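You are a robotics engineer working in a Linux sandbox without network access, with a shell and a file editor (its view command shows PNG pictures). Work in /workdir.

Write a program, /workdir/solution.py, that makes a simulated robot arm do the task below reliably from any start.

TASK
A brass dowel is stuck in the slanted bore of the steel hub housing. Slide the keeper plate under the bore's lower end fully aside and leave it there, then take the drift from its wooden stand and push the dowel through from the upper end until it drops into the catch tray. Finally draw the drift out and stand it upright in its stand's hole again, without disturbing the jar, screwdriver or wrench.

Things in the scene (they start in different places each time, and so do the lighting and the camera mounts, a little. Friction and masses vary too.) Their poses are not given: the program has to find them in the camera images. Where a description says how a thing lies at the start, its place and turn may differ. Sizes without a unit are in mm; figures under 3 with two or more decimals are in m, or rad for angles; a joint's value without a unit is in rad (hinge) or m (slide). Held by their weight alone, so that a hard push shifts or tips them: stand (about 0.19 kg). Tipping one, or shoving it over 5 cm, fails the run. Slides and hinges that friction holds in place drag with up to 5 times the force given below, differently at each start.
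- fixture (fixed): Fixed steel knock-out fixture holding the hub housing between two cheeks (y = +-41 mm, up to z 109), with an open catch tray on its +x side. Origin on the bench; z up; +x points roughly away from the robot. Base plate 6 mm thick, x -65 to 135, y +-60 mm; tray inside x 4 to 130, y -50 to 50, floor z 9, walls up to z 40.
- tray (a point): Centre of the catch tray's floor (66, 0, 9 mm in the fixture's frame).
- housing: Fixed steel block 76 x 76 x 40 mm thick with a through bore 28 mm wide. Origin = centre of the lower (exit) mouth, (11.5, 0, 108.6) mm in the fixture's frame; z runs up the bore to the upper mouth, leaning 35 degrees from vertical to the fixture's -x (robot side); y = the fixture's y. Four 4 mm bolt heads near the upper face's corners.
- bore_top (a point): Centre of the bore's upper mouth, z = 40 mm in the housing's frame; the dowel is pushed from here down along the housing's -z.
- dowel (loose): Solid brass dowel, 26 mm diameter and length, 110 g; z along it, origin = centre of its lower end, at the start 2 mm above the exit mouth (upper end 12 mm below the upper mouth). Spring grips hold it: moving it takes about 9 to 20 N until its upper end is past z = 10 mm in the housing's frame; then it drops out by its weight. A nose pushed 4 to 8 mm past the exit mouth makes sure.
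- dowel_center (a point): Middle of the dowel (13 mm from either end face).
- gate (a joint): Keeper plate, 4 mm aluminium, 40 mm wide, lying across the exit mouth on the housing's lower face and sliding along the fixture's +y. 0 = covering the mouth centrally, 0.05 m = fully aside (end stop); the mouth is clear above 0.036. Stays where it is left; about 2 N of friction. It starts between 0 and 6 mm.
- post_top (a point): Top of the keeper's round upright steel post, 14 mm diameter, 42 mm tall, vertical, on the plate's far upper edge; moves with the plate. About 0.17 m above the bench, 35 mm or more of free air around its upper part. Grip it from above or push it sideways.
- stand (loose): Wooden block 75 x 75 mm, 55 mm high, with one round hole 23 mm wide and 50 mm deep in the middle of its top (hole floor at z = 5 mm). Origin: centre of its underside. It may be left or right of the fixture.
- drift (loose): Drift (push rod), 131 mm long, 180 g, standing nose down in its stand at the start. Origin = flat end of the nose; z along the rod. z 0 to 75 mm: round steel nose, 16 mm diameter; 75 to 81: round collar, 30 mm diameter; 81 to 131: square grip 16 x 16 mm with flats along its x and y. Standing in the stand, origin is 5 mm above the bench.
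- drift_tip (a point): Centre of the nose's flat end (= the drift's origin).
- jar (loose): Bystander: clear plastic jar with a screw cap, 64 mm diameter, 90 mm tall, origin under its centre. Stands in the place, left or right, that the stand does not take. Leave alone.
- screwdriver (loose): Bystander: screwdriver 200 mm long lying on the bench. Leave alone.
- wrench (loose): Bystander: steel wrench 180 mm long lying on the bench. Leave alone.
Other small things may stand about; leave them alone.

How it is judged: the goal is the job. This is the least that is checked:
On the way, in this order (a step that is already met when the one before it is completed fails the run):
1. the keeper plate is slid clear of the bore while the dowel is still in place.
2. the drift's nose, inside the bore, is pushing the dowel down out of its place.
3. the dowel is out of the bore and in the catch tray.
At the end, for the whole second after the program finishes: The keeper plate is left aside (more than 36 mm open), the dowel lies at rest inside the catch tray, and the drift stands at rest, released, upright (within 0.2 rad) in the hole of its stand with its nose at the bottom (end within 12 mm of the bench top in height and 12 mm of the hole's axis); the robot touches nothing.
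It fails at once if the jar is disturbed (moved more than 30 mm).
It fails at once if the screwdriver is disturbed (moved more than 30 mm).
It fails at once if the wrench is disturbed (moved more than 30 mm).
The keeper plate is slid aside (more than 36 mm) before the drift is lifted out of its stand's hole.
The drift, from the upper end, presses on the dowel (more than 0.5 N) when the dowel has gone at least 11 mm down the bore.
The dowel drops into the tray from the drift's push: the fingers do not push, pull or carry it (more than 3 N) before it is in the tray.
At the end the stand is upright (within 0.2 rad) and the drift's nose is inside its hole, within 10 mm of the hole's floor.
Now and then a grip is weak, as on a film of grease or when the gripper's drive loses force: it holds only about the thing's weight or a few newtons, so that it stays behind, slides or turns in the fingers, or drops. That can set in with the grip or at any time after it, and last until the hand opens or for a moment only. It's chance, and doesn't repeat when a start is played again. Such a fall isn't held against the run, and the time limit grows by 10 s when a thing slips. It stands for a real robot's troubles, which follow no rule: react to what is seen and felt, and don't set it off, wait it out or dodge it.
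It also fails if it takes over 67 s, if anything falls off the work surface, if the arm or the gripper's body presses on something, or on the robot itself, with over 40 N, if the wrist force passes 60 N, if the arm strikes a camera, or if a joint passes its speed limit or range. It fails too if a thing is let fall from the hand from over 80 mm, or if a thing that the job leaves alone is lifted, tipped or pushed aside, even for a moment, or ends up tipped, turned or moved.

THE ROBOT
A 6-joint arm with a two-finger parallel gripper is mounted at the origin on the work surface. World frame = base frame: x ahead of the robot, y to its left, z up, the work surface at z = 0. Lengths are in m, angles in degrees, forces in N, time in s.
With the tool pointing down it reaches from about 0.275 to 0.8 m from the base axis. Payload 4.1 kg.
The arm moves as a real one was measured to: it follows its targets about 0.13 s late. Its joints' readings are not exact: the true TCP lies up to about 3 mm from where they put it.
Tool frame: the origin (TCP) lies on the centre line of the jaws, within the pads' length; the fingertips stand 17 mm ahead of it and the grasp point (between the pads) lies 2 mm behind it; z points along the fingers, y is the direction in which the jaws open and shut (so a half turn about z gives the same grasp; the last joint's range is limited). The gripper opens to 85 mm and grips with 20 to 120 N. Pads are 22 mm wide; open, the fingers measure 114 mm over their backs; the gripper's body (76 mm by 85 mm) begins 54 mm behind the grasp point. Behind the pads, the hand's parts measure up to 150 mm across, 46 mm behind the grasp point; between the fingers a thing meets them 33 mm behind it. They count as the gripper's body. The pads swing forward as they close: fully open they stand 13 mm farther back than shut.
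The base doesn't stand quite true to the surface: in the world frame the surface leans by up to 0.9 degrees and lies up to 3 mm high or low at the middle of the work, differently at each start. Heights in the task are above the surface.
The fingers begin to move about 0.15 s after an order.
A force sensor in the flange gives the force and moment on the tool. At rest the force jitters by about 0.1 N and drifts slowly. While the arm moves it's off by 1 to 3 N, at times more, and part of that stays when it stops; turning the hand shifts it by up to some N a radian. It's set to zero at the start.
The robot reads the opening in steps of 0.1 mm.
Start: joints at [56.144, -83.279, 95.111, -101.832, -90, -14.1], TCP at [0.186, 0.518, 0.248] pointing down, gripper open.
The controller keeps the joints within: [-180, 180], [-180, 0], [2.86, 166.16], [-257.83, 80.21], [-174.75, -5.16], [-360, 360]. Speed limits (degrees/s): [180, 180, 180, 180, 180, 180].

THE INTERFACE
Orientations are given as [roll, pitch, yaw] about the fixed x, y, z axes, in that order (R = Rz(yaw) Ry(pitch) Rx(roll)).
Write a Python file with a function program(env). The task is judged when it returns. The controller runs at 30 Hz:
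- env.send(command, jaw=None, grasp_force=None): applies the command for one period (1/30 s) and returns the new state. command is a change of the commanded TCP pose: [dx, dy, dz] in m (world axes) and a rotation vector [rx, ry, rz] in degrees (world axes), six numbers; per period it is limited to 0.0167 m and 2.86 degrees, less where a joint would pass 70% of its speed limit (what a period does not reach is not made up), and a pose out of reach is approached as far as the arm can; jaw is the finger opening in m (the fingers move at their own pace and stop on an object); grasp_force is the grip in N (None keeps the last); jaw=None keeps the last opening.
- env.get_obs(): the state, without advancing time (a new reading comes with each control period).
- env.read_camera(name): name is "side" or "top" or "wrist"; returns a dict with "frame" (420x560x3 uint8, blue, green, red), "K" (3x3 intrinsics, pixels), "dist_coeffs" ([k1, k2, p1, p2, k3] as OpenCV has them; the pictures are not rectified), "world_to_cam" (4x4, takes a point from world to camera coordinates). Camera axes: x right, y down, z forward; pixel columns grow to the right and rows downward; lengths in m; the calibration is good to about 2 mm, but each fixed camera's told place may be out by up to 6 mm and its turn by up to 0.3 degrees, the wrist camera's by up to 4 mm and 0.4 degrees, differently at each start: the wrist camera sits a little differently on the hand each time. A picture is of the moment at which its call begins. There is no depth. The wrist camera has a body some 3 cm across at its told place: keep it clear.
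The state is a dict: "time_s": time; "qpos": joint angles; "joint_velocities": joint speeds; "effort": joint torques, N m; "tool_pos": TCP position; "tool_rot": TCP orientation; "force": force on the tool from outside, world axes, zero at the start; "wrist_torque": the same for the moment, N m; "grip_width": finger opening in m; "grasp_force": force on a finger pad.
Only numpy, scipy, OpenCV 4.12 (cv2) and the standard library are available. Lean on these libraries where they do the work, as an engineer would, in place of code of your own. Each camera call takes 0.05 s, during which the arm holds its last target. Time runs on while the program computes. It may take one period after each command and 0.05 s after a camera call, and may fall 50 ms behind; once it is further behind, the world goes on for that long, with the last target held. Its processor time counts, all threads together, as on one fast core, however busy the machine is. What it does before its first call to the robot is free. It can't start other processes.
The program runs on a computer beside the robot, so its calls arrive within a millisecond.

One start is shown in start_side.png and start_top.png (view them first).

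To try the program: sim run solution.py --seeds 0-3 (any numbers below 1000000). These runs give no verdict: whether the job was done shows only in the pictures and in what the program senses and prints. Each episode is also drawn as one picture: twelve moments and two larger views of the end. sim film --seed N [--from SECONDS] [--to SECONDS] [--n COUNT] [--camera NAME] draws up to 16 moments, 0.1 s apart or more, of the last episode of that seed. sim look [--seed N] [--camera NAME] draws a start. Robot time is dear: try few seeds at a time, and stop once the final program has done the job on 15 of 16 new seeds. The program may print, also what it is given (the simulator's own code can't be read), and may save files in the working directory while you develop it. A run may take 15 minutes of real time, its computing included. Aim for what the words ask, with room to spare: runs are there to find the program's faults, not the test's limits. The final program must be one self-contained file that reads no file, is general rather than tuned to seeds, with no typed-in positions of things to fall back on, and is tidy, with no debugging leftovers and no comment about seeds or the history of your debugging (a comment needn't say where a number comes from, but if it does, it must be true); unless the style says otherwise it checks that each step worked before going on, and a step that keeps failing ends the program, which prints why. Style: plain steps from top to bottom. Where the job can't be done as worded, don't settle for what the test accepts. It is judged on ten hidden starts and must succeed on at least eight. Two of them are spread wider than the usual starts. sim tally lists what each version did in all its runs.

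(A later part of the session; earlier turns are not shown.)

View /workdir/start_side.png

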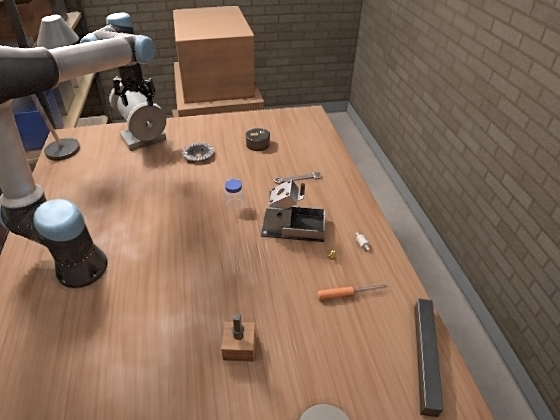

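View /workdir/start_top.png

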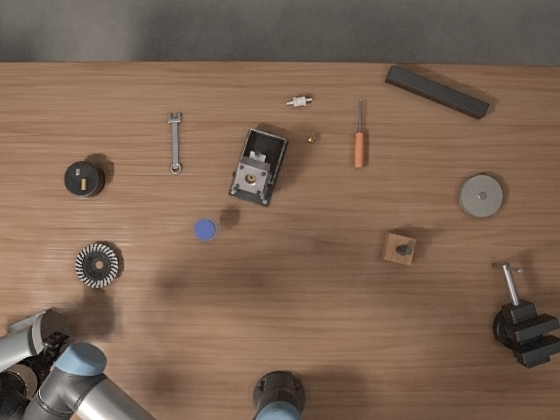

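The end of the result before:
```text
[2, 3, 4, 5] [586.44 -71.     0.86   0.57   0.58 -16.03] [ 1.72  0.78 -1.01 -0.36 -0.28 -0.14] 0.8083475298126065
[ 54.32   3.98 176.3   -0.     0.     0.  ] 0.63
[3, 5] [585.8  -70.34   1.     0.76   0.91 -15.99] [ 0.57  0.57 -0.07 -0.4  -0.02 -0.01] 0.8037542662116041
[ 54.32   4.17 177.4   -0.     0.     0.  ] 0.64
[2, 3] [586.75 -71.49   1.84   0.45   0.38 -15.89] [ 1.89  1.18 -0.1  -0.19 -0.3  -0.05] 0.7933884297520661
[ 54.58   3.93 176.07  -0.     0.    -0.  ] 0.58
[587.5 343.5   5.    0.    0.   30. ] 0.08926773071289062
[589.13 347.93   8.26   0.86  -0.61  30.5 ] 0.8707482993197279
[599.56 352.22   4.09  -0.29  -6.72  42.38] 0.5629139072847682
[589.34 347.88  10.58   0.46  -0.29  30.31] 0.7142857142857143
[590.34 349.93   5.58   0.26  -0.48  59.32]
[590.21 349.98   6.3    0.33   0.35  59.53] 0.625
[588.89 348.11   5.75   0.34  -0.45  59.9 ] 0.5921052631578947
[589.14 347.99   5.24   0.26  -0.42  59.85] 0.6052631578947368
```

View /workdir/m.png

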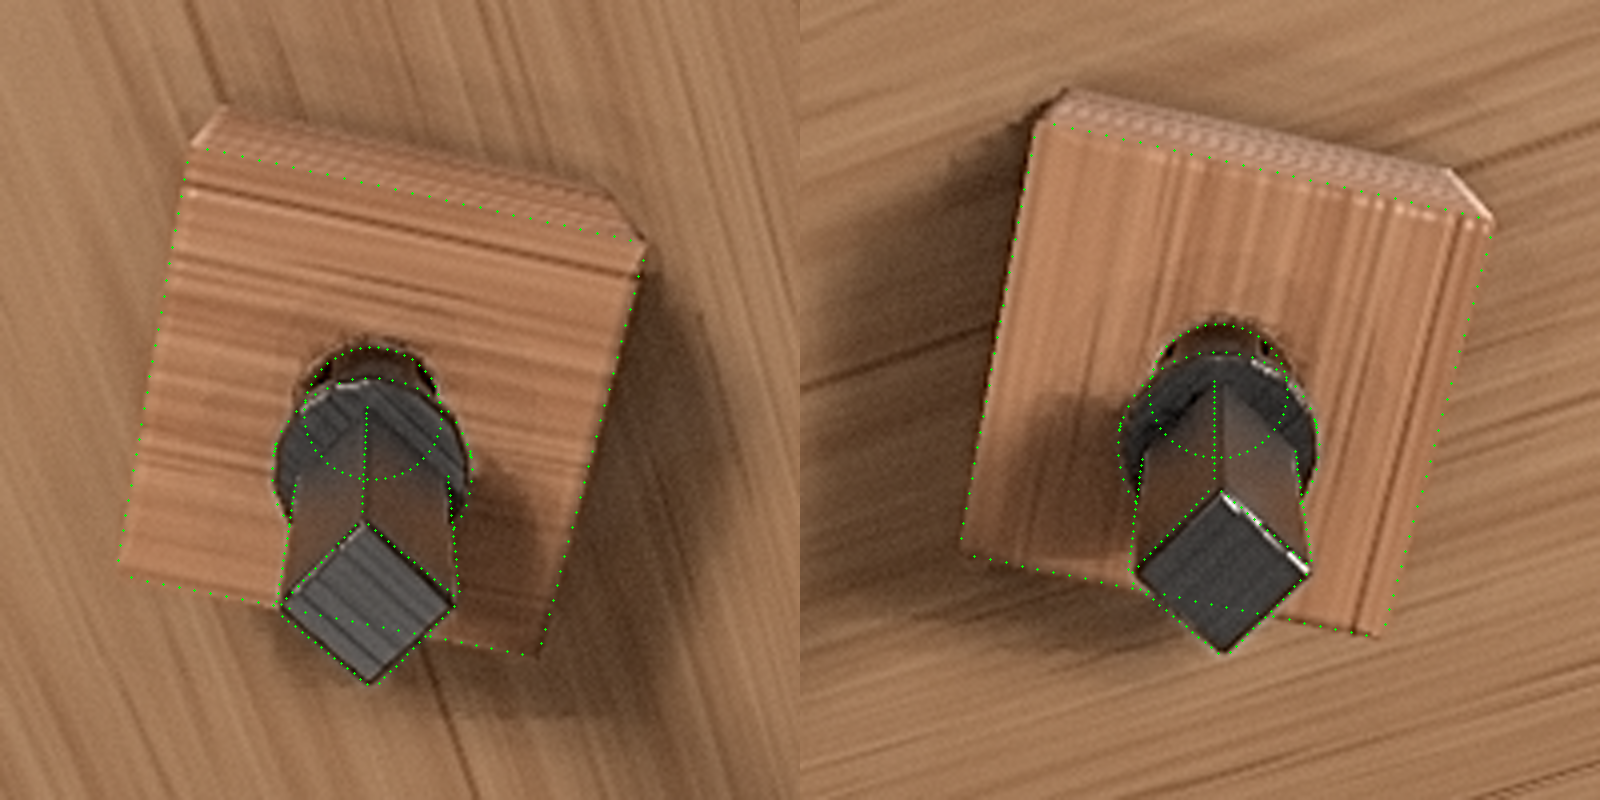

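```bash
cd /workdir; cat > e2.py <<'E'
exec(open('lib.py').read()); exec(open('vis.py').read())
import pickle
def down(yaw): return pose(rotvec=(0,0,yaw))@pose(rotvec=(np.pi,0,0))
def yaw_of(T): return np.arctan2(T[1,0],T[0,0])
def show(T): return np.r_[T[:3,3]*1000,Rotation.from_matrix(T[:3,:3]).as_euler('xyz',degrees=True)].round(2)
class Arm:
    def __init__(s,env):
        s.env=env; s.obs=env.get_obs(); s.goal=s.tool(); s.log=[]; s.shots=[]; s.tag=''
    def tool(s):
        return pose(s.obs['tool_pos'],Rotation.from_euler('xyz',s.obs['tool_rot'],degrees=True).as_rotvec())
    def step(s,c=np.zeros(6),**k):
        s.obs=s.env.send(c,**k); s.log.append(dict(s.obs,tag=s.tag,goal=s.goal.copy()))
    def wait(s,t,**k):
        for _ in range(round(t*30)): s.step(**k)
    def move(s,T,speed=0.4,limit=None,settle=0.3,**kw):
        d=T[:3,3]-s.goal[:3,3]; r=Rotation.from_matrix(T[:3,:3]@s.goal[:3,:3].T).as_rotvec()
        n=int(30*max(1.57*np.hypot(np.linalg.norm(d)/speed,np.linalg.norm(r)/1.4),0.4))+1
        f0=s.obs['force']
        for k in np.diff(0.5-0.5*np.cos(np.pi*np.arange(n+1)/n)):
            s.step(np.r_[d*k,np.degrees(r*k)],**kw)
            s.goal[:3,3]+=d*k; s.goal[:3,:3]=pose(rotvec=r*k)[:3,:3]@s.goal[:3,:3]
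            if limit and np.linalg.norm(s.obs['force']-f0)>limit: print('contact',s.tag); return False
        s.wait(settle); return True
    def look(s):
        o=s.env.get_obs(); c=s.env.read_camera('wrist'); s.shots.append(dict(c,obs=o,tag=s.tag)); return prepare(c)
def program(env):
    np.set_printoptions(precision=4,suppress=True)
    top=env.read_camera('top'); side=env.read_camera('side')
    _,fx,fy,fyaw=coarse_fixture(top); _,dx,dy=coarse_drift(top)[0]
    a=Arm(env); X=inv(env.read_camera('wrist')['world_to_cam']@a.tool()); print(show(X))
    def view(pt,R,dist=0.25):
        T=R.copy(); T[:3,3]=pt-R[:3,:3]@(X[:3,3]+dist*X[:3,2]); a.move(T); return a.look()
    F=pose((fx,fy,0),(0,0,fyaw)); m=fixture_model()
    a.move(pose((0,0,.03))@a.goal,settle=0)
    a.tag='fix'
    s1=view(apply(F,[.015,0,.14]),down(fyaw+np.pi/2))
    F=search(s1,m,np.eye(4),F,grid(20,1.5),np.radians(np.arange(-6,7,2)))
    s2=view(apply(F,[.025,0,.14]),down(yaw_of(F)+np.pi))
    F,M,q=fit([s1,s2],m,np.eye(4),F,[10,10,4,.5,.5,3],[2,2,2,.2,.2,.2],(10,6,4,2.5,2)); print('F',show(F),show(M),q)
    P,_,q=fit([s1,s2],post_model(),M,F@pose((.0545,.003,.176)),[2,5,2,0,0,0]); print('P',show(inv(F)@P),q)
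    a.tag='post'; G=P@down(np.pi)
    a.move(G@pose((0,0,-.035)),jaw=0.04,settle=0)
    a.move(G@pose((0,0,.003)),0.1,15)
    a.wait(0.7,jaw=0,grasp_force=40); print(a.obs['grip_width'])
    a.tag='slide'; g=(inv(F)@P)[1,3]
    a.move(a.goal@pose((0,0.048-g,0)),0.05,25)
    a.tag='rel'; a.wait(0.5,jaw=0.04)
    a.move(a.goal@pose((0,0,-.04)),settle=0)
    s=view(apply(F,[.04,.03,.15]),down(yaw_of(F)+np.pi))
    P,_,q=fit([s],post_model(),M,P@pose((0,.048-g,0)),[1,5,1,0,0,0]); print('P',show(inv(F)@P),q)
    a.tag='drift'; dm=drift_model()
    z=F[2,3]-F[:2,2]@(np.array([dx,dy])-F[:2,3])
    D=pose((dx,dy,z+.005))
    s1=view(apply(D,[0,0,.13])+apply(pose(rotvec=(0,0,fyaw)),[-.06,0,0]),down(yaw_of(F)+np.pi/2))
    D=search(s1,dm,M,D,grid(20,1.5),fyaw+np.radians(np.arange(-45,45,7.5)))
    D,_,q=fit([s1],dm,M,D,[10,10,4,.3,.3,10]); print('D',show(D),q)
    HOLD=pose((0,0,.102))@down(np.pi/2)
    a.move(D@HOLD@pose((0,0,-.085))); s2=a.look()
    D,_,q=fit([s1,s2],dm,M,D,[10,10,4,.3,.3,10],reaches=(8,5,3,2)); print('D',show(D),q)
    a.move(D@HOLD@pose((0,0,-.055)),settle=0)
    a.move(D@HOLD,0.1,10); a.look()
    a.tag='grip'; a.wait(0.8,jaw=0,grasp_force=100); print(a.obs['grip_width']); a.look()
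    a.tag='lift'; a.move(D@pose((0,0,.03))@HOLD,0.1); a.look()
    a.move(D@pose((0,0,.19))@HOLD,0.25); a.look()
    H=F@HOUSING; a.tag='carry'
    a.move(H@pose((0,0,.09))@HOLD,0.3,settle=0)
    a.move(H@pose((0,0,.055))@HOLD,0.1); a.look()
    a.tag='push'; a.move(H@pose((0,0,-.007))@HOLD,0.03,35); a.look()
    a.tag='out'; a.move(H@pose((0,0,.09))@HOLD,0.1); a.look()
    a.shots.append(dict(env.read_camera('top'),tag='top'));a.shots.append(dict(env.read_camera('side'),tag='side'))
    a.tag='back'; a.move(D@pose((0,0,.19))@HOLD,0.3,settle=0)
    a.move(D@pose((0,0,.065))@HOLD,0.25); a.look()
    a.tag='put'; a.move(D@pose((0,0,.001))@HOLD,0.06,10); 
    a.tag='open'; a.wait(0.6,jaw=0.04); a.move(a.goal@pose((0,0,-.085)),0.2); a.look()
    a.shots.append(dict(env.read_camera('top'),tag='top'));a.shots.append(dict(env.read_camera('side'),tag='side'))
    name='d/e2_%d_%d'%(fx*1000,fy*1000); print(name)
    pickle.dump(dict(top=top,side=side,shots=a.shots,log=a.log,F=F,M=M,D=D,X=X),open(name+'.pkl','wb'))
E
sim run e2.py --seeds 1
cat > mont.py <<'E'
import pickle,sys,cv2,numpy as np
d=pickle.load(open(sys.argv[1],'rb')); I=[]
for s in d['shots']:
    f=s['frame'].copy(); cv2.putText(f,s['tag']+' %.1f'%s.get('obs',{}).get('time_s',0),(5,20),0,.7,(0,255,0),2); I.append(f)
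if len(sys.argv)>2: I=I[int(sys.argv[2]):int(sys.argv[3])]
while len(I)%4: I.append(I[0]*0)
cv2.imwrite('m.png',np.vstack([np.hstack(I[k:k+4]) for k in range(0,len(I),4)]))
E
python3 mont.py $(ls -t d/*.pkl|head -1)
```

View /workdir/m.png

```text
seed 1: ran (37.6 s, 0.48 s of it while the program computed)
  peaks (forces smoothed over 0.04 s; joint_speed as a share of its limit): {'wrist_N': 11.0, 'joint_speed': 0.43}
  printed:
    [  83.44  -16.51 -125.27  -18.82   -0.05   89.98]
    F [595.56 153.75  -0.79  -0.66   1.66  15.68] [-5.27  5.91  0.67  0.94  0.51  0.06] 0.764026402640264
    P [ 55.36   5.99 175.33   0.     0.     0.  ] 0.67
    0.012431999999999999
    P [ 55.33  46.68 174.85   0.     0.     0.  ] 0.78
    D [ 477.21 -309.54   -4.2    -0.38    2.07   -2.19] 0.7635135135135135
    D [ 475.55 -308.39    2.3    -0.93    1.75   -1.68] 0.7658862876254181
    0.014799999999999999
    d/e2_598_160
seed 1 drawn, picture: /workdir/pics/film_3_1.png
1 run
```

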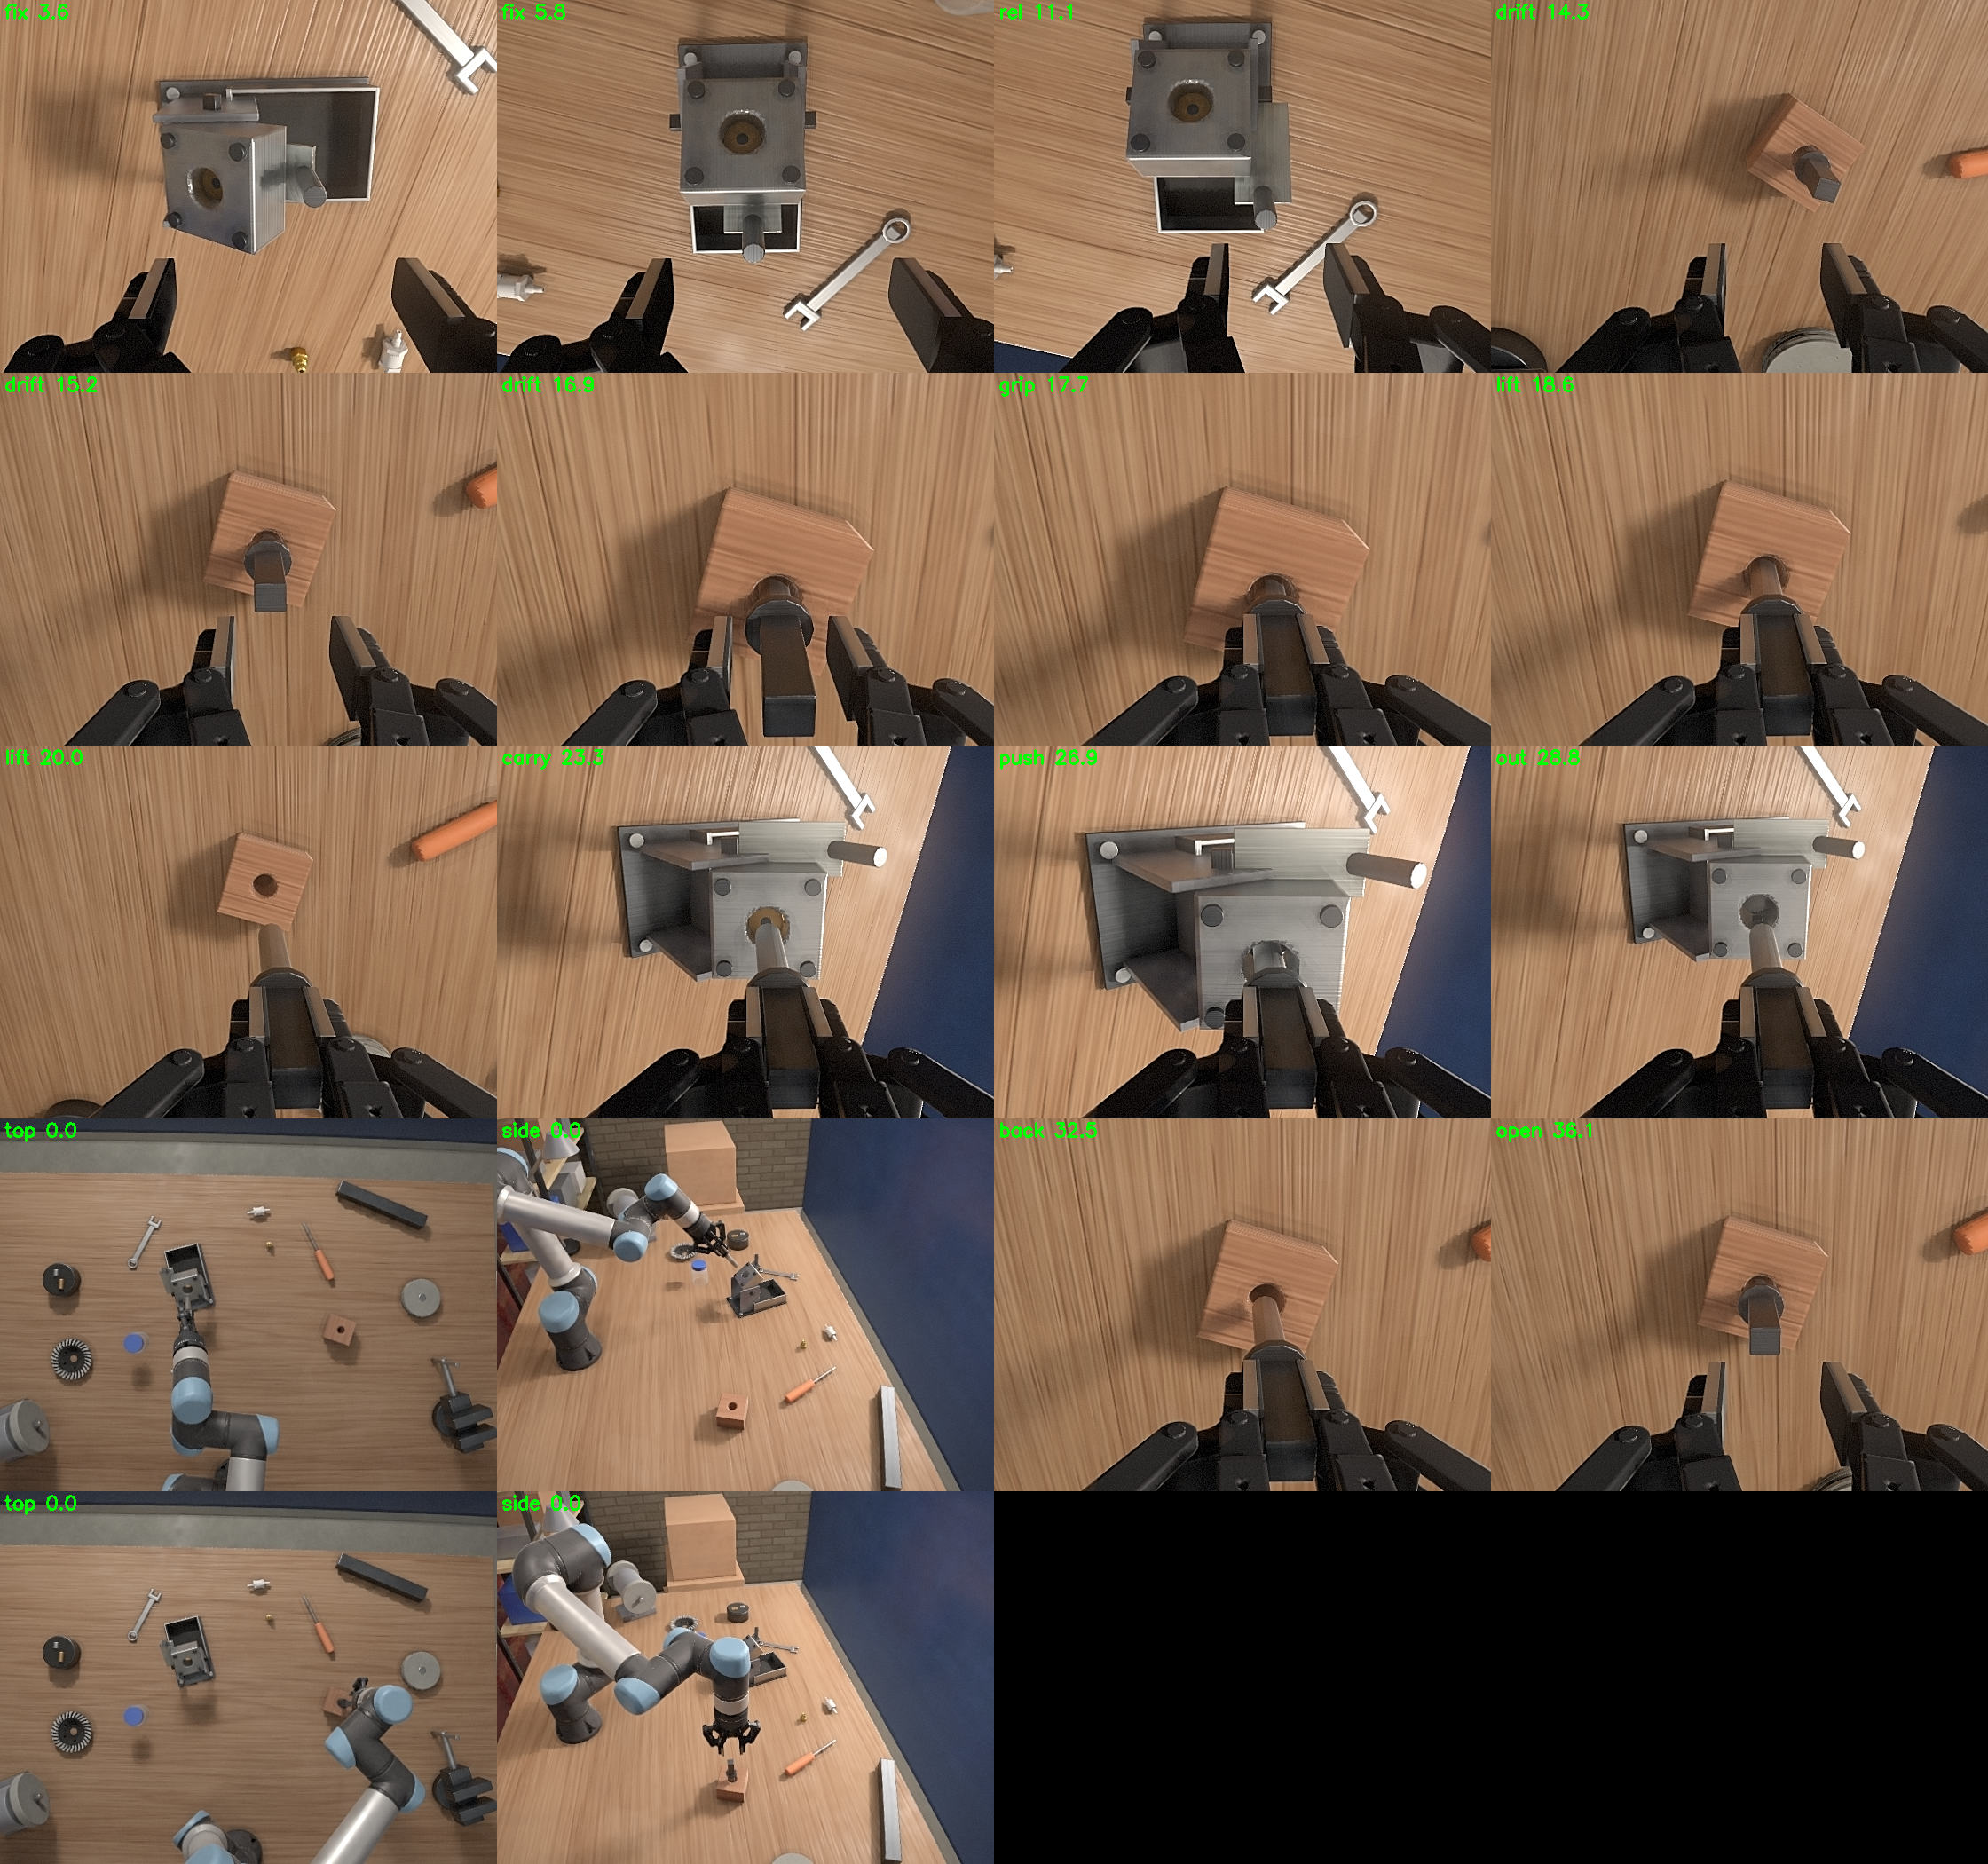

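```bash
cd /workdir; cat > lg.py <<'E'
import pickle,sys,numpy as np
np.set_printoptions(precision=2,suppress=True,linewidth=170)
from scipy.spatial.transform import Rotation
d=pickle.load(open(sys.argv[1],'rb')); a,b,k=float(sys.argv[2]),float(sys.argv[3]),int(sys.argv[4])
for o in [o for o in d['log'] if a<=o['time_s']<=b][::k]:
    print('%.2f'%o['time_s'],o['tag'],o['tool_pos']*1000,(o['goal'][:3,3]-o['tool_pos'])*1000,o['force'],o['wrist_torque']*100,'%.1f %.1f'%(o['grip_width']*1000,o['grasp_force']))
E
python3 lg.py d/e2_598_160.pkl 7 35.5 6; python3 -c "
import pickle
d=pickle.load(open('d/e2_598_160.pkl','rb'));print(d['shots'][0]['K'],d['shots'][0]['dist_coeffs'])"
```

View /workdir/pics/film_3_1.png

```text
7.00 post [651.45 177.72 170.02] [ 0.04  0.   -0.23] [-0.06  7.45  0.56] [  6.83  -2.9  -11.96] 40.0 0.0
7.20 post [651.49 177.73 169.79] [ 0.  0. -0.] [-0.41  6.79  0.54] [  5.86  -3.23 -11.9 ] 40.0 0.0
7.40 post [651.49 177.73 169.79] [-0.  0.  0.] [-0.02  7.02  0.42] [  6.36  -2.95 -11.32] 24.3 0.0
7.60 post [651.59 177.48 169.94] [-0.1   0.25 -0.15] [-0.52  5.15  2.28] [-39.31   4.67 -10.27] 12.4 44.5
7.80 post [651.59 177.47 169.94] [-0.1   0.26 -0.15] [-0.83  5.01  2.63] [-37.6    3.86  -9.45] 12.4 44.5
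8.00 slide [651.53 177.69 169.94] [-0.31  1.03 -0.16] [0.17 2.48 2.5 ] [-103.04  -13.25   -7.16] 12.4 44.5
8.20 slide [650.82 180.27 169.93] [-0.99  3.38 -0.21] [ 1.13 -0.99  1.22] [-206.08  -37.45   -2.66] 12.4 44.6
8.40 slide [648.92 187.1  169.92] [-1.35  4.6  -0.3 ] [ 0.92 -2.    2.56] [-209.45  -25.98   -3.48] 12.4 44.7
8.60 slide [646.41 196.09 169.92] [-1.49  5.02 -0.41] [-0.69 -1.05  2.96] [-213.34  -10.94   -3.79] 12.4 44.8
8.80 slide [643.86 205.24 169.92] [-1.4   4.59 -0.52] [-0.64 -2.55  4.37] [-216.14    0.73   -4.81] 12.4 44.9
9.00 slide [641.81 212.57 169.9 ] [-1.07  3.39 -0.57] [-0.87 -2.58  5.01] [-217.48   11.66   -4.53] 12.4 45.0
9.20 slide [640.73 216.46 169.92] [-0.6   1.7  -0.61] [-0.62 -2.33  6.33] [-216.95   14.83   -3.17] 12.4 45.0
9.40 slide [640.56 217.07 169.92] [-0.44  1.1  -0.61] [-1.05 -2.12  5.7 ] [-217.39   14.93   -4.34] 12.4 45.0
9.60 rel [640.55 217.09 169.91] [-0.43  1.08 -0.6 ] [-0.85 -2.14  6.04] [-217.92   15.14   -3.78] 12.4 45.0
9.80 rel [640.13 218.13 169.31] [-0.01  0.04 -0.01] [-1.22  7.03  0.68] [  6.35  -2.8  -12.79] 38.2 0.0
10.00 rel [640.12 218.17 169.3 ] [ 0. -0.  0.] [-1.01  7.16  0.09] [  7.3   -3.17 -12.14] 40.0 0.0
10.20 rel [640.19 218.29 177.42] [0.37 0.21 9.46] [-0.4   7.5  -0.41] [  6.17  -5.58 -12.02] 40.0 0.0
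10.40 rel [641.09 218.8  201.64] [0.01 0.11 7.07] [-0.22  7.16 -0.09] [  7.08  -4.84 -11.42] 40.0 0.0
10.60 rel [639.26 218.11 215.24] [-2.44 -1.08 10.09] [ 1.48  7.68 -2.27] [  8.6   -9.78 -12.8 ] 40.0 0.0
10.80 rel [631.7  214.73 245.07] [-3.11 -1.32 11.08] [-2.03  8.4  -0.35] [  2.53   2.05 -11.19] 40.0 0.0
11.00 rel [628.11 213.16 258.51] [-0.29 -0.1   0.49] [-0.79  6.83 -0.27] [  3.58   0.07 -12.07] 40.0 0.0
11.25 drift [627.82 213.04 259.  ] [-0.07 -0.15 -0.  ] [-0.43  7.6  -0.56] [  4.55  -2.15 -12.09] 40.0 0.0
11.45 drift [626.18 208.73 258.91] [-1.6  -4.39  0.06] [-0.15  7.24 -0.24] [  8.68   0.22 -12.05] 40.0 0.0
11.65 drift [620.31 192.79 258.89] [-3.53 -9.43  0.01] [-0.54  6.56 -0.04] [  8.26  -2.42 -12.56] 40.0 0.0
11.85 drift [610.07 164.98 258.84] [ -5.31 -14.    -0.06] [-1.27  7.77  1.92] [  7.39  -0.56 -12.12] 40.0 0.0
12.05 drift [595.96 126.66 258.74] [ -6.87 -17.85  -0.12] [ 1.85  7.18 -0.09] [  6.38  -0.16 -11.02] 40.0 0.0
12.25 drift [578.63  79.71 258.61] [ -8.09 -20.83  -0.16] [0.36 7.76 0.37] [ 5.53 -1.28 -9.19] 40.0 0.0
12.45 drift [558.93  26.46 258.44] [ -8.91 -22.8   -0.18] [1.94 7.18 0.54] [  5.16  -1.65 -11.72] 40.0 0.0
12.65 drift [537.83 -30.46 258.22] [ -9.29 -23.7   -0.17] [1.89 5.85 1.76] [ 3.3  -0.81 -8.88] 40.0 0.0
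12.85 drift [516.35 -88.29 257.98] [ -9.21 -23.45  -0.14] [ 2.05  6.07 -0.11] [ 1.02 -0.27 -8.19] 40.0 0.0
13.05 drift [ 495.58 -144.21  257.83] [ -8.7  -22.06  -0.18] [0.69 5.51 0.95] [-0.82 -0.83 -6.79] 40.0 0.0
13.25 drift [ 476.41 -195.46  257.56] [ -7.66 -19.61  -0.09] [4.15 6.1  1.11] [ 1.65  0.07 -6.88] 40.0 0.0
13.45 drift [ 459.91 -239.57  257.39] [ -6.28 -16.17  -0.06] [0.88 1.2  1.2 ] [ 0.16  0.84 -4.61] 40.0 0.0
13.65 drift [ 446.85 -274.41  257.25] [ -4.58 -11.9   -0.03] [ 3.16  2.97 -0.9 ] [-3.78  0.59 -3.33] 40.0 0.0
13.85 drift [ 437.91 -298.23  257.14] [-2.68 -7.04  0.01] [ 2.22  3.39 -1.56] [-4.43  1.94 -3.16] 40.0 0.0
14.05 drift [ 433.53 -309.88  257.08] [-0.68 -1.82  0.04] [1.98 1.95 0.85] [-3.13  1.04 -2.89] 40.0 0.0
14.25 drift [ 432.87 -311.64  257.11] [-0.02 -0.06  0.02] [2.04 3.01 0.49] [ 0.79 -0.95 -3.11] 40.0 0.0
14.57 drift [ 434.25 -311.73  255.35] [ 3.48  0.34 -5.34] [0.14 2.86 0.66] [-0.1  10.52 -3.15] 40.0 0.0
14.77 drift [ 454.19 -310.8   226.71] [ 12.14   1.15 -18.32] [ 1.57  2.33 -0.53] [ 0.67 -0.12  0.18] 40.0 0.0
14.97 drift [ 478.84 -308.84  189.8 ] [ 5.17  0.27 -7.13] [ 1.82  0.32 -0.44] [  2.79 -20.44  -2.3 ] 40.0 0.0
15.17 drift [ 483.77 -308.52  182.84] [ 0.24 -0.05 -0.16] [0.5  0.67 0.33] [ 1.   -8.01 -0.64] 40.0 0.0
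15.42 drift [ 483.94 -308.54  181.95] [-0.38  0.3  -2.23] [1.52 0.73 1.16] [-0.42 -8.23 -0.53] 40.0 0.0
15.62 drift [ 482.23 -307.31  170.66] [-1.03  0.76 -6.39] [ 0.33  0.93 -0.01] [ 0.7  -5.89 -0.81] 40.0 0.0
15.82 drift [ 480.54 -306.07  160.06] [-0.15  0.06 -1.65] [ 1.04  1.55 -0.94] [ 3.3  -4.49 -0.39] 40.0 0.0
16.02 drift [ 480.28 -306.17  152.75] [-0.23 -0.01 -5.41] [0.85 1.09 1.48] [ 4.41 -6.11 -0.05] 40.0 0.0
16.22 drift [ 479.78 -306.4   136.39] [-0.32 -0.06 -7.98] [0.22 1.12 0.37] [ 4.83 -6.27 -0.84] 40.0 0.0
16.42 drift [ 479.14 -306.64  117.76] [-0.21 -0.09 -6.61] [1.07 1.4  0.37] [ 3.83 -6.29 -1.41] 40.0 0.0
16.62 drift [ 478.73 -306.78  106.15] [-0.02 -0.06 -1.92] [1.48 1.99 0.31] [ 4.76 -6.24  0.07] 40.0 0.0
16.82 drift [ 478.7  -306.83  104.29] [ 0.01 -0.01 -0.05] [0.31 1.06 0.86] [ 3.6  -5.25  0.28] 40.0 0.0
17.07 grip [ 478.71 -306.85  104.24] [-0.    0.01 -0.01] [0.54 1.01 0.29] [ 4.03 -5.26 -0.21] 40.0 0.0
17.27 grip [ 478.89 -307.01  104.56] [-0.17  0.17 -0.32] [7.97 0.32 7.54] [  -7.37 -164.51    1.84] 14.9 82.4
17.47 grip [ 478.96 -307.05  104.7 ] [-0.25  0.21 -0.47] [1.18 1.2  5.29] [  3.69 -14.89  -1.1 ] 14.8 99.4
17.67 grip [ 478.96 -307.05  104.7 ] [-0.25  0.21 -0.47] [1.14 1.28 5.37] [  4.49 -15.11  -0.48] 14.8 99.4
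17.92 lift [ 478.74 -306.8   105.07] [0.06 0.01 2.03] [ 1.45  1.42 -2.29] [ 4.16 -5.83 -0.48] 14.8 99.1
18.12 lift [ 478.99 -306.55  116.38] [0.33 0.01 7.48] [ 2.47  0.49 -1.77] [ 2.   -6.44 -2.71] 14.8 99.1
18.32 lift [ 479.59 -306.45  131.2 ] [0.05 0.07 3.02] [ 1.43  1.28 -1.86] [ 2.53 -6.66 -1.45] 14.8 99.1
18.52 lift [ 479.6  -306.33  133.97] [ 0.05 -0.05  0.25] [ 0.69  1.36 -2.  ] [ 2.9  -6.06 -0.52] 14.8 99.1
18.77 lift [ 479.54 -306.23  134.93] [ 0.22 -0.09  2.96] [ 1.03  1.95 -2.91] [ 2.1  -6.53 -0.09] 14.8 99.1
18.97 lift [ 480.06 -305.97  152.04] [ 0.55  0.06 13.19] [ 0.89  1.72 -3.56] [ 2.14 -5.97 -1.21] 14.8 99.1
19.17 lift [ 481.48 -305.59  190.69] [ 0.52  0.37 19.43] [-0.04 -0.86 -1.96] [ 3.3  -6.19 -0.95] 14.8 99.1
19.37 lift [ 483.07 -305.    237.7 ] [ 0.37  0.49 18.76] [ 1.34  0.1  -2.18] [ 2.59 -7.14 -1.6 ] 14.8 99.1
19.57 lift [ 484.23 -304.38  276.2 ] [ 0.18  0.34 11.44] [ 1.19  1.12 -2.08] [ 1.63 -5.93 -0.62] 14.8 99.1
19.77 lift [ 484.63 -304.02  292.64] [-0.02  0.09  1.48] [ 1.43  0.58 -2.56] [ 1.23 -6.1  -1.28] 14.8 99.1
19.97 lift [ 484.59 -303.92  293.9 ] [ 0.02 -0.02  0.23] [ 1.43  1.17 -2.48] [ 1.88 -6.57 -0.83] 14.8 99.1
20.22 carry [ 484.67 -301.93  293.74] [0.21 3.02 0.08] [ 0.39  1.13 -1.97] [-3.6  -4.94 -0.35] 14.8 99.1
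20.42 carry [ 485.41 -288.66  292.95] [ 0.45  8.7  -0.28] [ 1.83  0.96 -2.9 ] [-6.84 -1.63 -1.24] 14.8 99.1
20.62 carry [ 486.85 -262.05  291.4 ] [ 0.65 13.91 -0.64] [-0.16 -0.86 -2.83] [-4.26  4.64 -2.3 ] 14.8 99.1
20.82 carry [ 488.92 -223.76  289.13] [ 0.8  18.18 -0.94] [ 0.44  0.12 -2.37] [-6.08 17.59 -1.27] 14.8 99.1
21.02 carry [ 491.48 -176.33  286.31] [ 0.86 21.26 -1.17] [ 1.05  0.49 -0.59] [-4.88 30.6  -2.11] 14.8 99.1
21.22 carry [ 494.33 -122.93  283.09] [ 0.86 22.95 -1.27] [-1.3   0.95 -1.53] [-5.   47.53 -1.14] 14.8 99.1
21.42 carry [497.28 -67.08 279.68] [ 0.82 23.13 -1.24] [ 0.39  1.97 -0.15] [-8.16 63.08 -0.06] 14.8 99.1
21.62 carry [500.1  -12.49 276.33] [ 0.76 21.78 -1.1 ] [-1.48  0.18 -1.33] [-11.58  77.71   1.85] 14.8 99.1
21.82 carry [502.6   37.24 273.28] [ 0.7  18.98 -0.88] [0.09 2.1  0.8 ] [-13.99  90.85   3.71] 14.8 99.1
22.02 carry [504.63  78.83 270.75] [ 0.62 14.9  -0.61] [-1.25  1.68 -1.07] [-15.89 101.08   4.31] 14.8 99.1
22.22 carry [506.07 109.51 268.88] [ 0.51  9.81 -0.28] [0.73 2.23 0.16] [-18.72 109.11   4.71] 14.8 99.2
22.42 carry [506.87 127.24 267.83] [0.33 4.07 0.04] [-0.74  1.28 -0.92] [-21.33 112.82   6.16] 14.8 99.2
22.62 carry [507.99 132.1  266.34] [ 1.68  0.65 -2.34] [-0.88  1.62  0.62] [-25.67 114.34   4.13] 14.8 99.2
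22.82 carry [515.06 134.15 255.38] [ 4.03  1.08 -6.18] [-0.54  1.05  0.36] [-26.76 114.06   2.13] 14.8 99.2
23.02 carry [523.41 136.37 241.84] [ 2.28  0.59 -3.  ] [-0.15  2.89 -0.47] [-26.08 113.69   2.51] 14.8 99.2
23.22 carry [525.61 136.96 238.42] [0.24 0.04 0.16] [ 0.27  1.5  -0.28] [-27.37 114.68   1.31] 14.8 99.2
23.47 push [525.75 137.   238.32] [0.13 0.01 0.21] [-0.39  1.75  0.33] [-26.12 113.82   0.74] 14.8 99.2
23.67 push [526.04 137.07 237.87] [ 0.35  0.07 -0.14] [-0.57  1.62 -0.02] [-26.61 113.71   1.72] 14.8 99.2
23.87 push [526.9  137.29 236.55] [ 0.58  0.14 -0.53] [-0.67  1.67 -0.07] [-26.31 114.26   1.25] 14.8 99.2
24.07 push [528.31 137.67 234.31] [ 0.81  0.19 -0.87] [-0.97  1.59 -0.66] [-26.92 113.96   2.09] 14.8 99.2
24.27 push [530.25 138.17 231.22] [ 1.    0.25 -1.13] [-0.87  1.58  0.64] [-25.8  115.17   3.15] 14.8 99.2
24.47 push [532.62 138.8  227.55] [ 1.17  0.29 -1.44] [-0.78  1.33 -0.21] [-27.34 114.51   2.68] 14.8 99.2
24.67 push [535.34 139.51 223.26] [ 1.3   0.32 -1.63] [-0.67  2.29 -0.08] [-25.62 113.79   2.24] 14.8 99.2
24.87 push [538.32 140.29 218.57] [ 1.38  0.34 -1.75] [-0.67  1.31  0.27] [-26.04 113.26   1.23] 14.8 99.2
25.07 push [541.45 141.11 213.66] [ 1.41  0.36 -1.8 ] [-0.41  1.43 -0.06] [-27.1  114.05   1.95] 14.8 99.2
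25.27 push [544.66 141.94 208.97] [ 1.34  0.35 -2.05] [-3.37  1.16  3.85] [-27.   137.65   6.17] 14.8 99.8
25.47 push [547.72 142.76 204.16] [ 1.28  0.32 -1.96] [-3.95  1.2   3.57] [-22.84 138.3    7.08] 14.8 99.8
25.67 push [550.59 143.52 199.65] [ 1.17  0.28 -1.78] [-2.67  1.42  3.29] [-20.66 134.02   7.55] 14.8 99.8
25.87 push [553.08 144.16 195.36] [ 1.09  0.27 -1.28] [-0.86  2.47 -0.44] [-28.01 113.73   1.9 ] 14.8 99.5
26.07 push [555.24 144.74 191.96] [ 0.91  0.22 -0.98] [ 0.03  1.03 -0.15] [-27.02 114.98   0.76] 14.8 99.5
26.27 push [556.92 145.17 189.31] [ 0.69  0.17 -0.63] [-0.09  1.44 -0.28] [-27.16 114.45   1.12] 14.8 99.5
26.47 push [558.05 145.47 187.52] [ 0.46  0.1  -0.25] [-0.87  1.81 -0.81] [-26.36 114.06   1.54] 14.8 99.5
26.67 push [558.6  145.62 186.65] [0.21 0.04 0.14] [-0.54  1.29  0.21] [-26.43 113.82   1.31] 14.8 99.5
26.87 push [558.69 145.64 186.53] [0.12 0.01 0.26] [-0.45  1.04  0.1 ] [-26.48 114.06   1.42] 14.8 99.5
27.12 out [558.54 145.54 186.69] [-0.26 -0.03  0.94] [-0.41  1.2   0.05] [-26.71 113.69   0.87] 14.8 99.5
27.32 out [555.92 144.9  190.77] [-1.83 -0.49  3.44] [-0.08  1.54 -0.23] [-28.48 113.25   1.51] 14.8 99.5
27.52 out [549.65 143.25 200.68] [-3.23 -0.85  5.57] [-0.15  1.55  0.14] [-27.55 113.26   0.96] 14.8 99.5
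27.72 out [540.63 140.88 214.97] [-4.09 -1.07  6.82] [-0.63  2.65 -1.05] [-27.46 114.     0.81] 14.8 99.5
27.92 out [530.32 138.16 231.24] [-4.25 -1.1   6.99] [-1.23  1.61 -0.94] [-28.19 113.62   0.97] 14.8 99.5
28.12 out [520.44 135.57 246.83] [-3.68 -0.96  6.04] [ 0.24  2.37 -0.27] [-28.57 115.47   1.23] 14.8 99.5
28.32 out [512.62 133.53 259.15] [-2.49 -0.65  4.13] [ 0.16  1.26 -0.61] [-27.89 115.07   0.43] 14.8 99.5
28.52 out [508.16 132.37 266.13] [-0.86 -0.23  1.59] [ 0.21  1.64 -0.  ] [-28.52 113.43   0.53] 14.8 99.5
28.72 out [507.21 132.12 267.54] [ 0.03 -0.    0.28] [-0.23  1.81 -1.08] [-29.09 114.01   1.81] 14.8 99.5
29.07 back [507.11 131.96 267.54] [ 0.09 -0.65  0.33] [ 0.28  2.61 -1.55] [-25.07 114.78   2.86] 14.8 99.5
29.27 back [506.75 125.19 267.93] [-0.18 -5.87  0.66] [-0.66  2.29 -1.27] [-19.79 112.01   4.93] 14.8 99.5
29.47 back [505.79 105.11 269.14] [ -0.54 -11.38   1.  ] [-0.08  4.06 -0.58] [-17.86 108.9    3.47] 14.8 99.4
29.67 back [504.23  72.36 271.12] [ -0.93 -16.14   1.28] [ 2.32  3.16 -0.93] [-16.93  99.98   2.43] 14.8 99.2
29.87 back [502.14  29.12 273.7 ] [ -1.27 -19.82   1.53] [1.08 3.91 1.85] [-13.66  89.41   1.04] 14.8 99.0
30.07 back [499.6  -21.71 276.86] [ -1.5  -22.24   1.58] [ 0.96  3.7  -0.19] [-9.34 75.24  2.17] 14.8 99.0
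30.27 back [496.78 -76.79 280.25] [ -1.58 -23.19   1.57] [ 1.16  1.55 -1.06] [-8.7  61.61 -0.17] 14.8 99.0
30.47 back [ 493.85 -132.48  283.66] [ -1.52 -22.59   1.49] [ 1.68  1.09 -1.56] [-5.29 44.94  0.64] 14.8 99.0
30.67 back [ 491.06 -185.08  286.86] [ -1.34 -20.49   1.34] [-0.03  3.26 -0.97] [-4.63 29.52 -1.02] 14.8 99.0
30.87 back [ 488.57 -231.13  289.61] [ -1.06 -17.01   1.15] [-0.75 -0.06 -1.45] [-5.63 15.63 -1.11] 14.8 99.0
31.07 back [ 486.59 -267.56  291.76] [ -0.73 -12.4    0.92] [ 1.61  1.74 -1.26] [-2.96  3.97 -1.86] 14.8 99.0
31.27 back [ 485.26 -291.93  293.17] [-0.38 -6.98  0.65] [ 2.23  1.64 -1.14] [-5.32 -2.78 -1.02] 14.8 99.0
31.47 back [ 484.66 -302.68  293.75] [-0.07 -1.27 -0.16] [ 1.04  1.39 -1.22] [-1.19 -6.63 -1.45] 14.8 99.0
31.67 back [ 484.36 -304.21  281.7 ] [ -0.5   -0.1  -12.01] [ 1.97  0.87 -2.05] [ 3.17 -6.09 -1.82] 14.8 99.0
31.87 back [ 483.25 -304.93  242.84] [ -0.83  -0.08 -19.33] [ 1.76  1.01 -0.3 ] [ 2.78 -7.02 -0.8 ] 14.8 99.0
32.07 back [ 481.69 -305.47  197.5 ] [ -0.56  -0.18 -15.39] [ 1.36  0.82 -4.12] [ 3.44 -6.39  0.11] 14.8 99.0
32.27 back [ 480.63 -305.62  171.98] [ 0.1  -0.22 -2.78] [ 0.21  1.01 -1.85] [ 3.97 -7.09 -0.57] 14.8 99.0
32.47 back [ 480.65 -305.76  169.11] [ 0.08 -0.08  0.09] [ 0.83  1.92 -0.8 ] [ 4.84 -7.96  0.58] 14.8 99.0
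32.72 put [ 480.67 -305.8   168.73] [ 0.03 -0.06 -0.5 ] [ 0.43  1.76 -0.35] [ 6.33 -6.1  -0.79] 14.8 99.0
32.92 put [ 480.58 -305.85  165.46] [-0.03 -0.08 -2.14] [ 1.82  1.3  -0.76] [ 3.99 -7.18 -1.73] 14.8 99.0
33.12 put [ 480.34 -305.94  158.37] [-0.05 -0.12 -3.49] [ 0.24  1.03 -2.02] [ 3.39 -5.69 -1.36] 14.8 99.0
33.32 put [ 480.05 -306.11  148.48] [-0.1  -0.12 -4.42] [ 1.31  0.78 -1.17] [ 3.75 -6.6  -1.45] 14.8 99.0
33.52 put [ 479.69 -306.28  137.01] [-0.1  -0.12 -4.69] [ 0.49  1.29 -1.21] [ 4.54 -6.4  -0.75] 14.8 99.0
33.72 put [ 479.31 -306.44  125.53] [-0.07 -0.13 -4.31] [ 1.54  1.94 -0.86] [ 4.6  -5.97 -1.42] 14.8 99.0
33.92 put [ 479.   -306.58  115.62] [-0.04 -0.13 -3.32] [ 0.21  0.89 -0.76] [ 3.5  -7.3   0.62] 14.8 99.0
34.12 put [ 478.76 -306.68  108.6 ] [ 0.03 -0.12 -1.86] [ 0.68  1.74 -1.56] [ 4.   -7.19 -1.63] 14.8 99.0
34.32 put [ 478.66 -306.71  105.41] [ 0.09 -0.11 -0.18] [ 0.97  0.62 -1.19] [ 3.69 -7.7  -1.48] 14.8 99.0
34.52 put [ 478.67 -306.74  105.08] [ 0.08 -0.08  0.16] [ 0.88  1.   -0.72] [ 5.19 -6.66 -0.51] 14.8 99.0
34.72 open [ 478.67 -306.75  105.07] [ 0.07 -0.07  0.16] [-0.28  0.93  0.28] [ 8.69 24.4  -1.53] 16.1 3.3
34.92 open [ 478.75 -306.82  105.23] [-0. -0.  0.] [1.04 0.73 0.7 ] [ 4.22 -6.25 -0.73] 40.0 0.0
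35.12 open [ 478.75 -306.82  105.23] [-0.   -0.    0.01] [1.07 0.55 0.52] [ 3.95 -5.46 -1.56] 40.0 0.0
35.32 open [ 478.73 -306.64  107.56] [ 0.24 -0.07  5.06] [ 2.39  0.68 -1.19] [ 3.45 -5.66 -1.54] 40.0 0.0
[[429.51432507   0.         280.68204642]
 [  0.         429.51432507 201.72243554]
 [  0.           0.           1.        ]] [-0.03481654  0.          0.          0.          0.        ]
```

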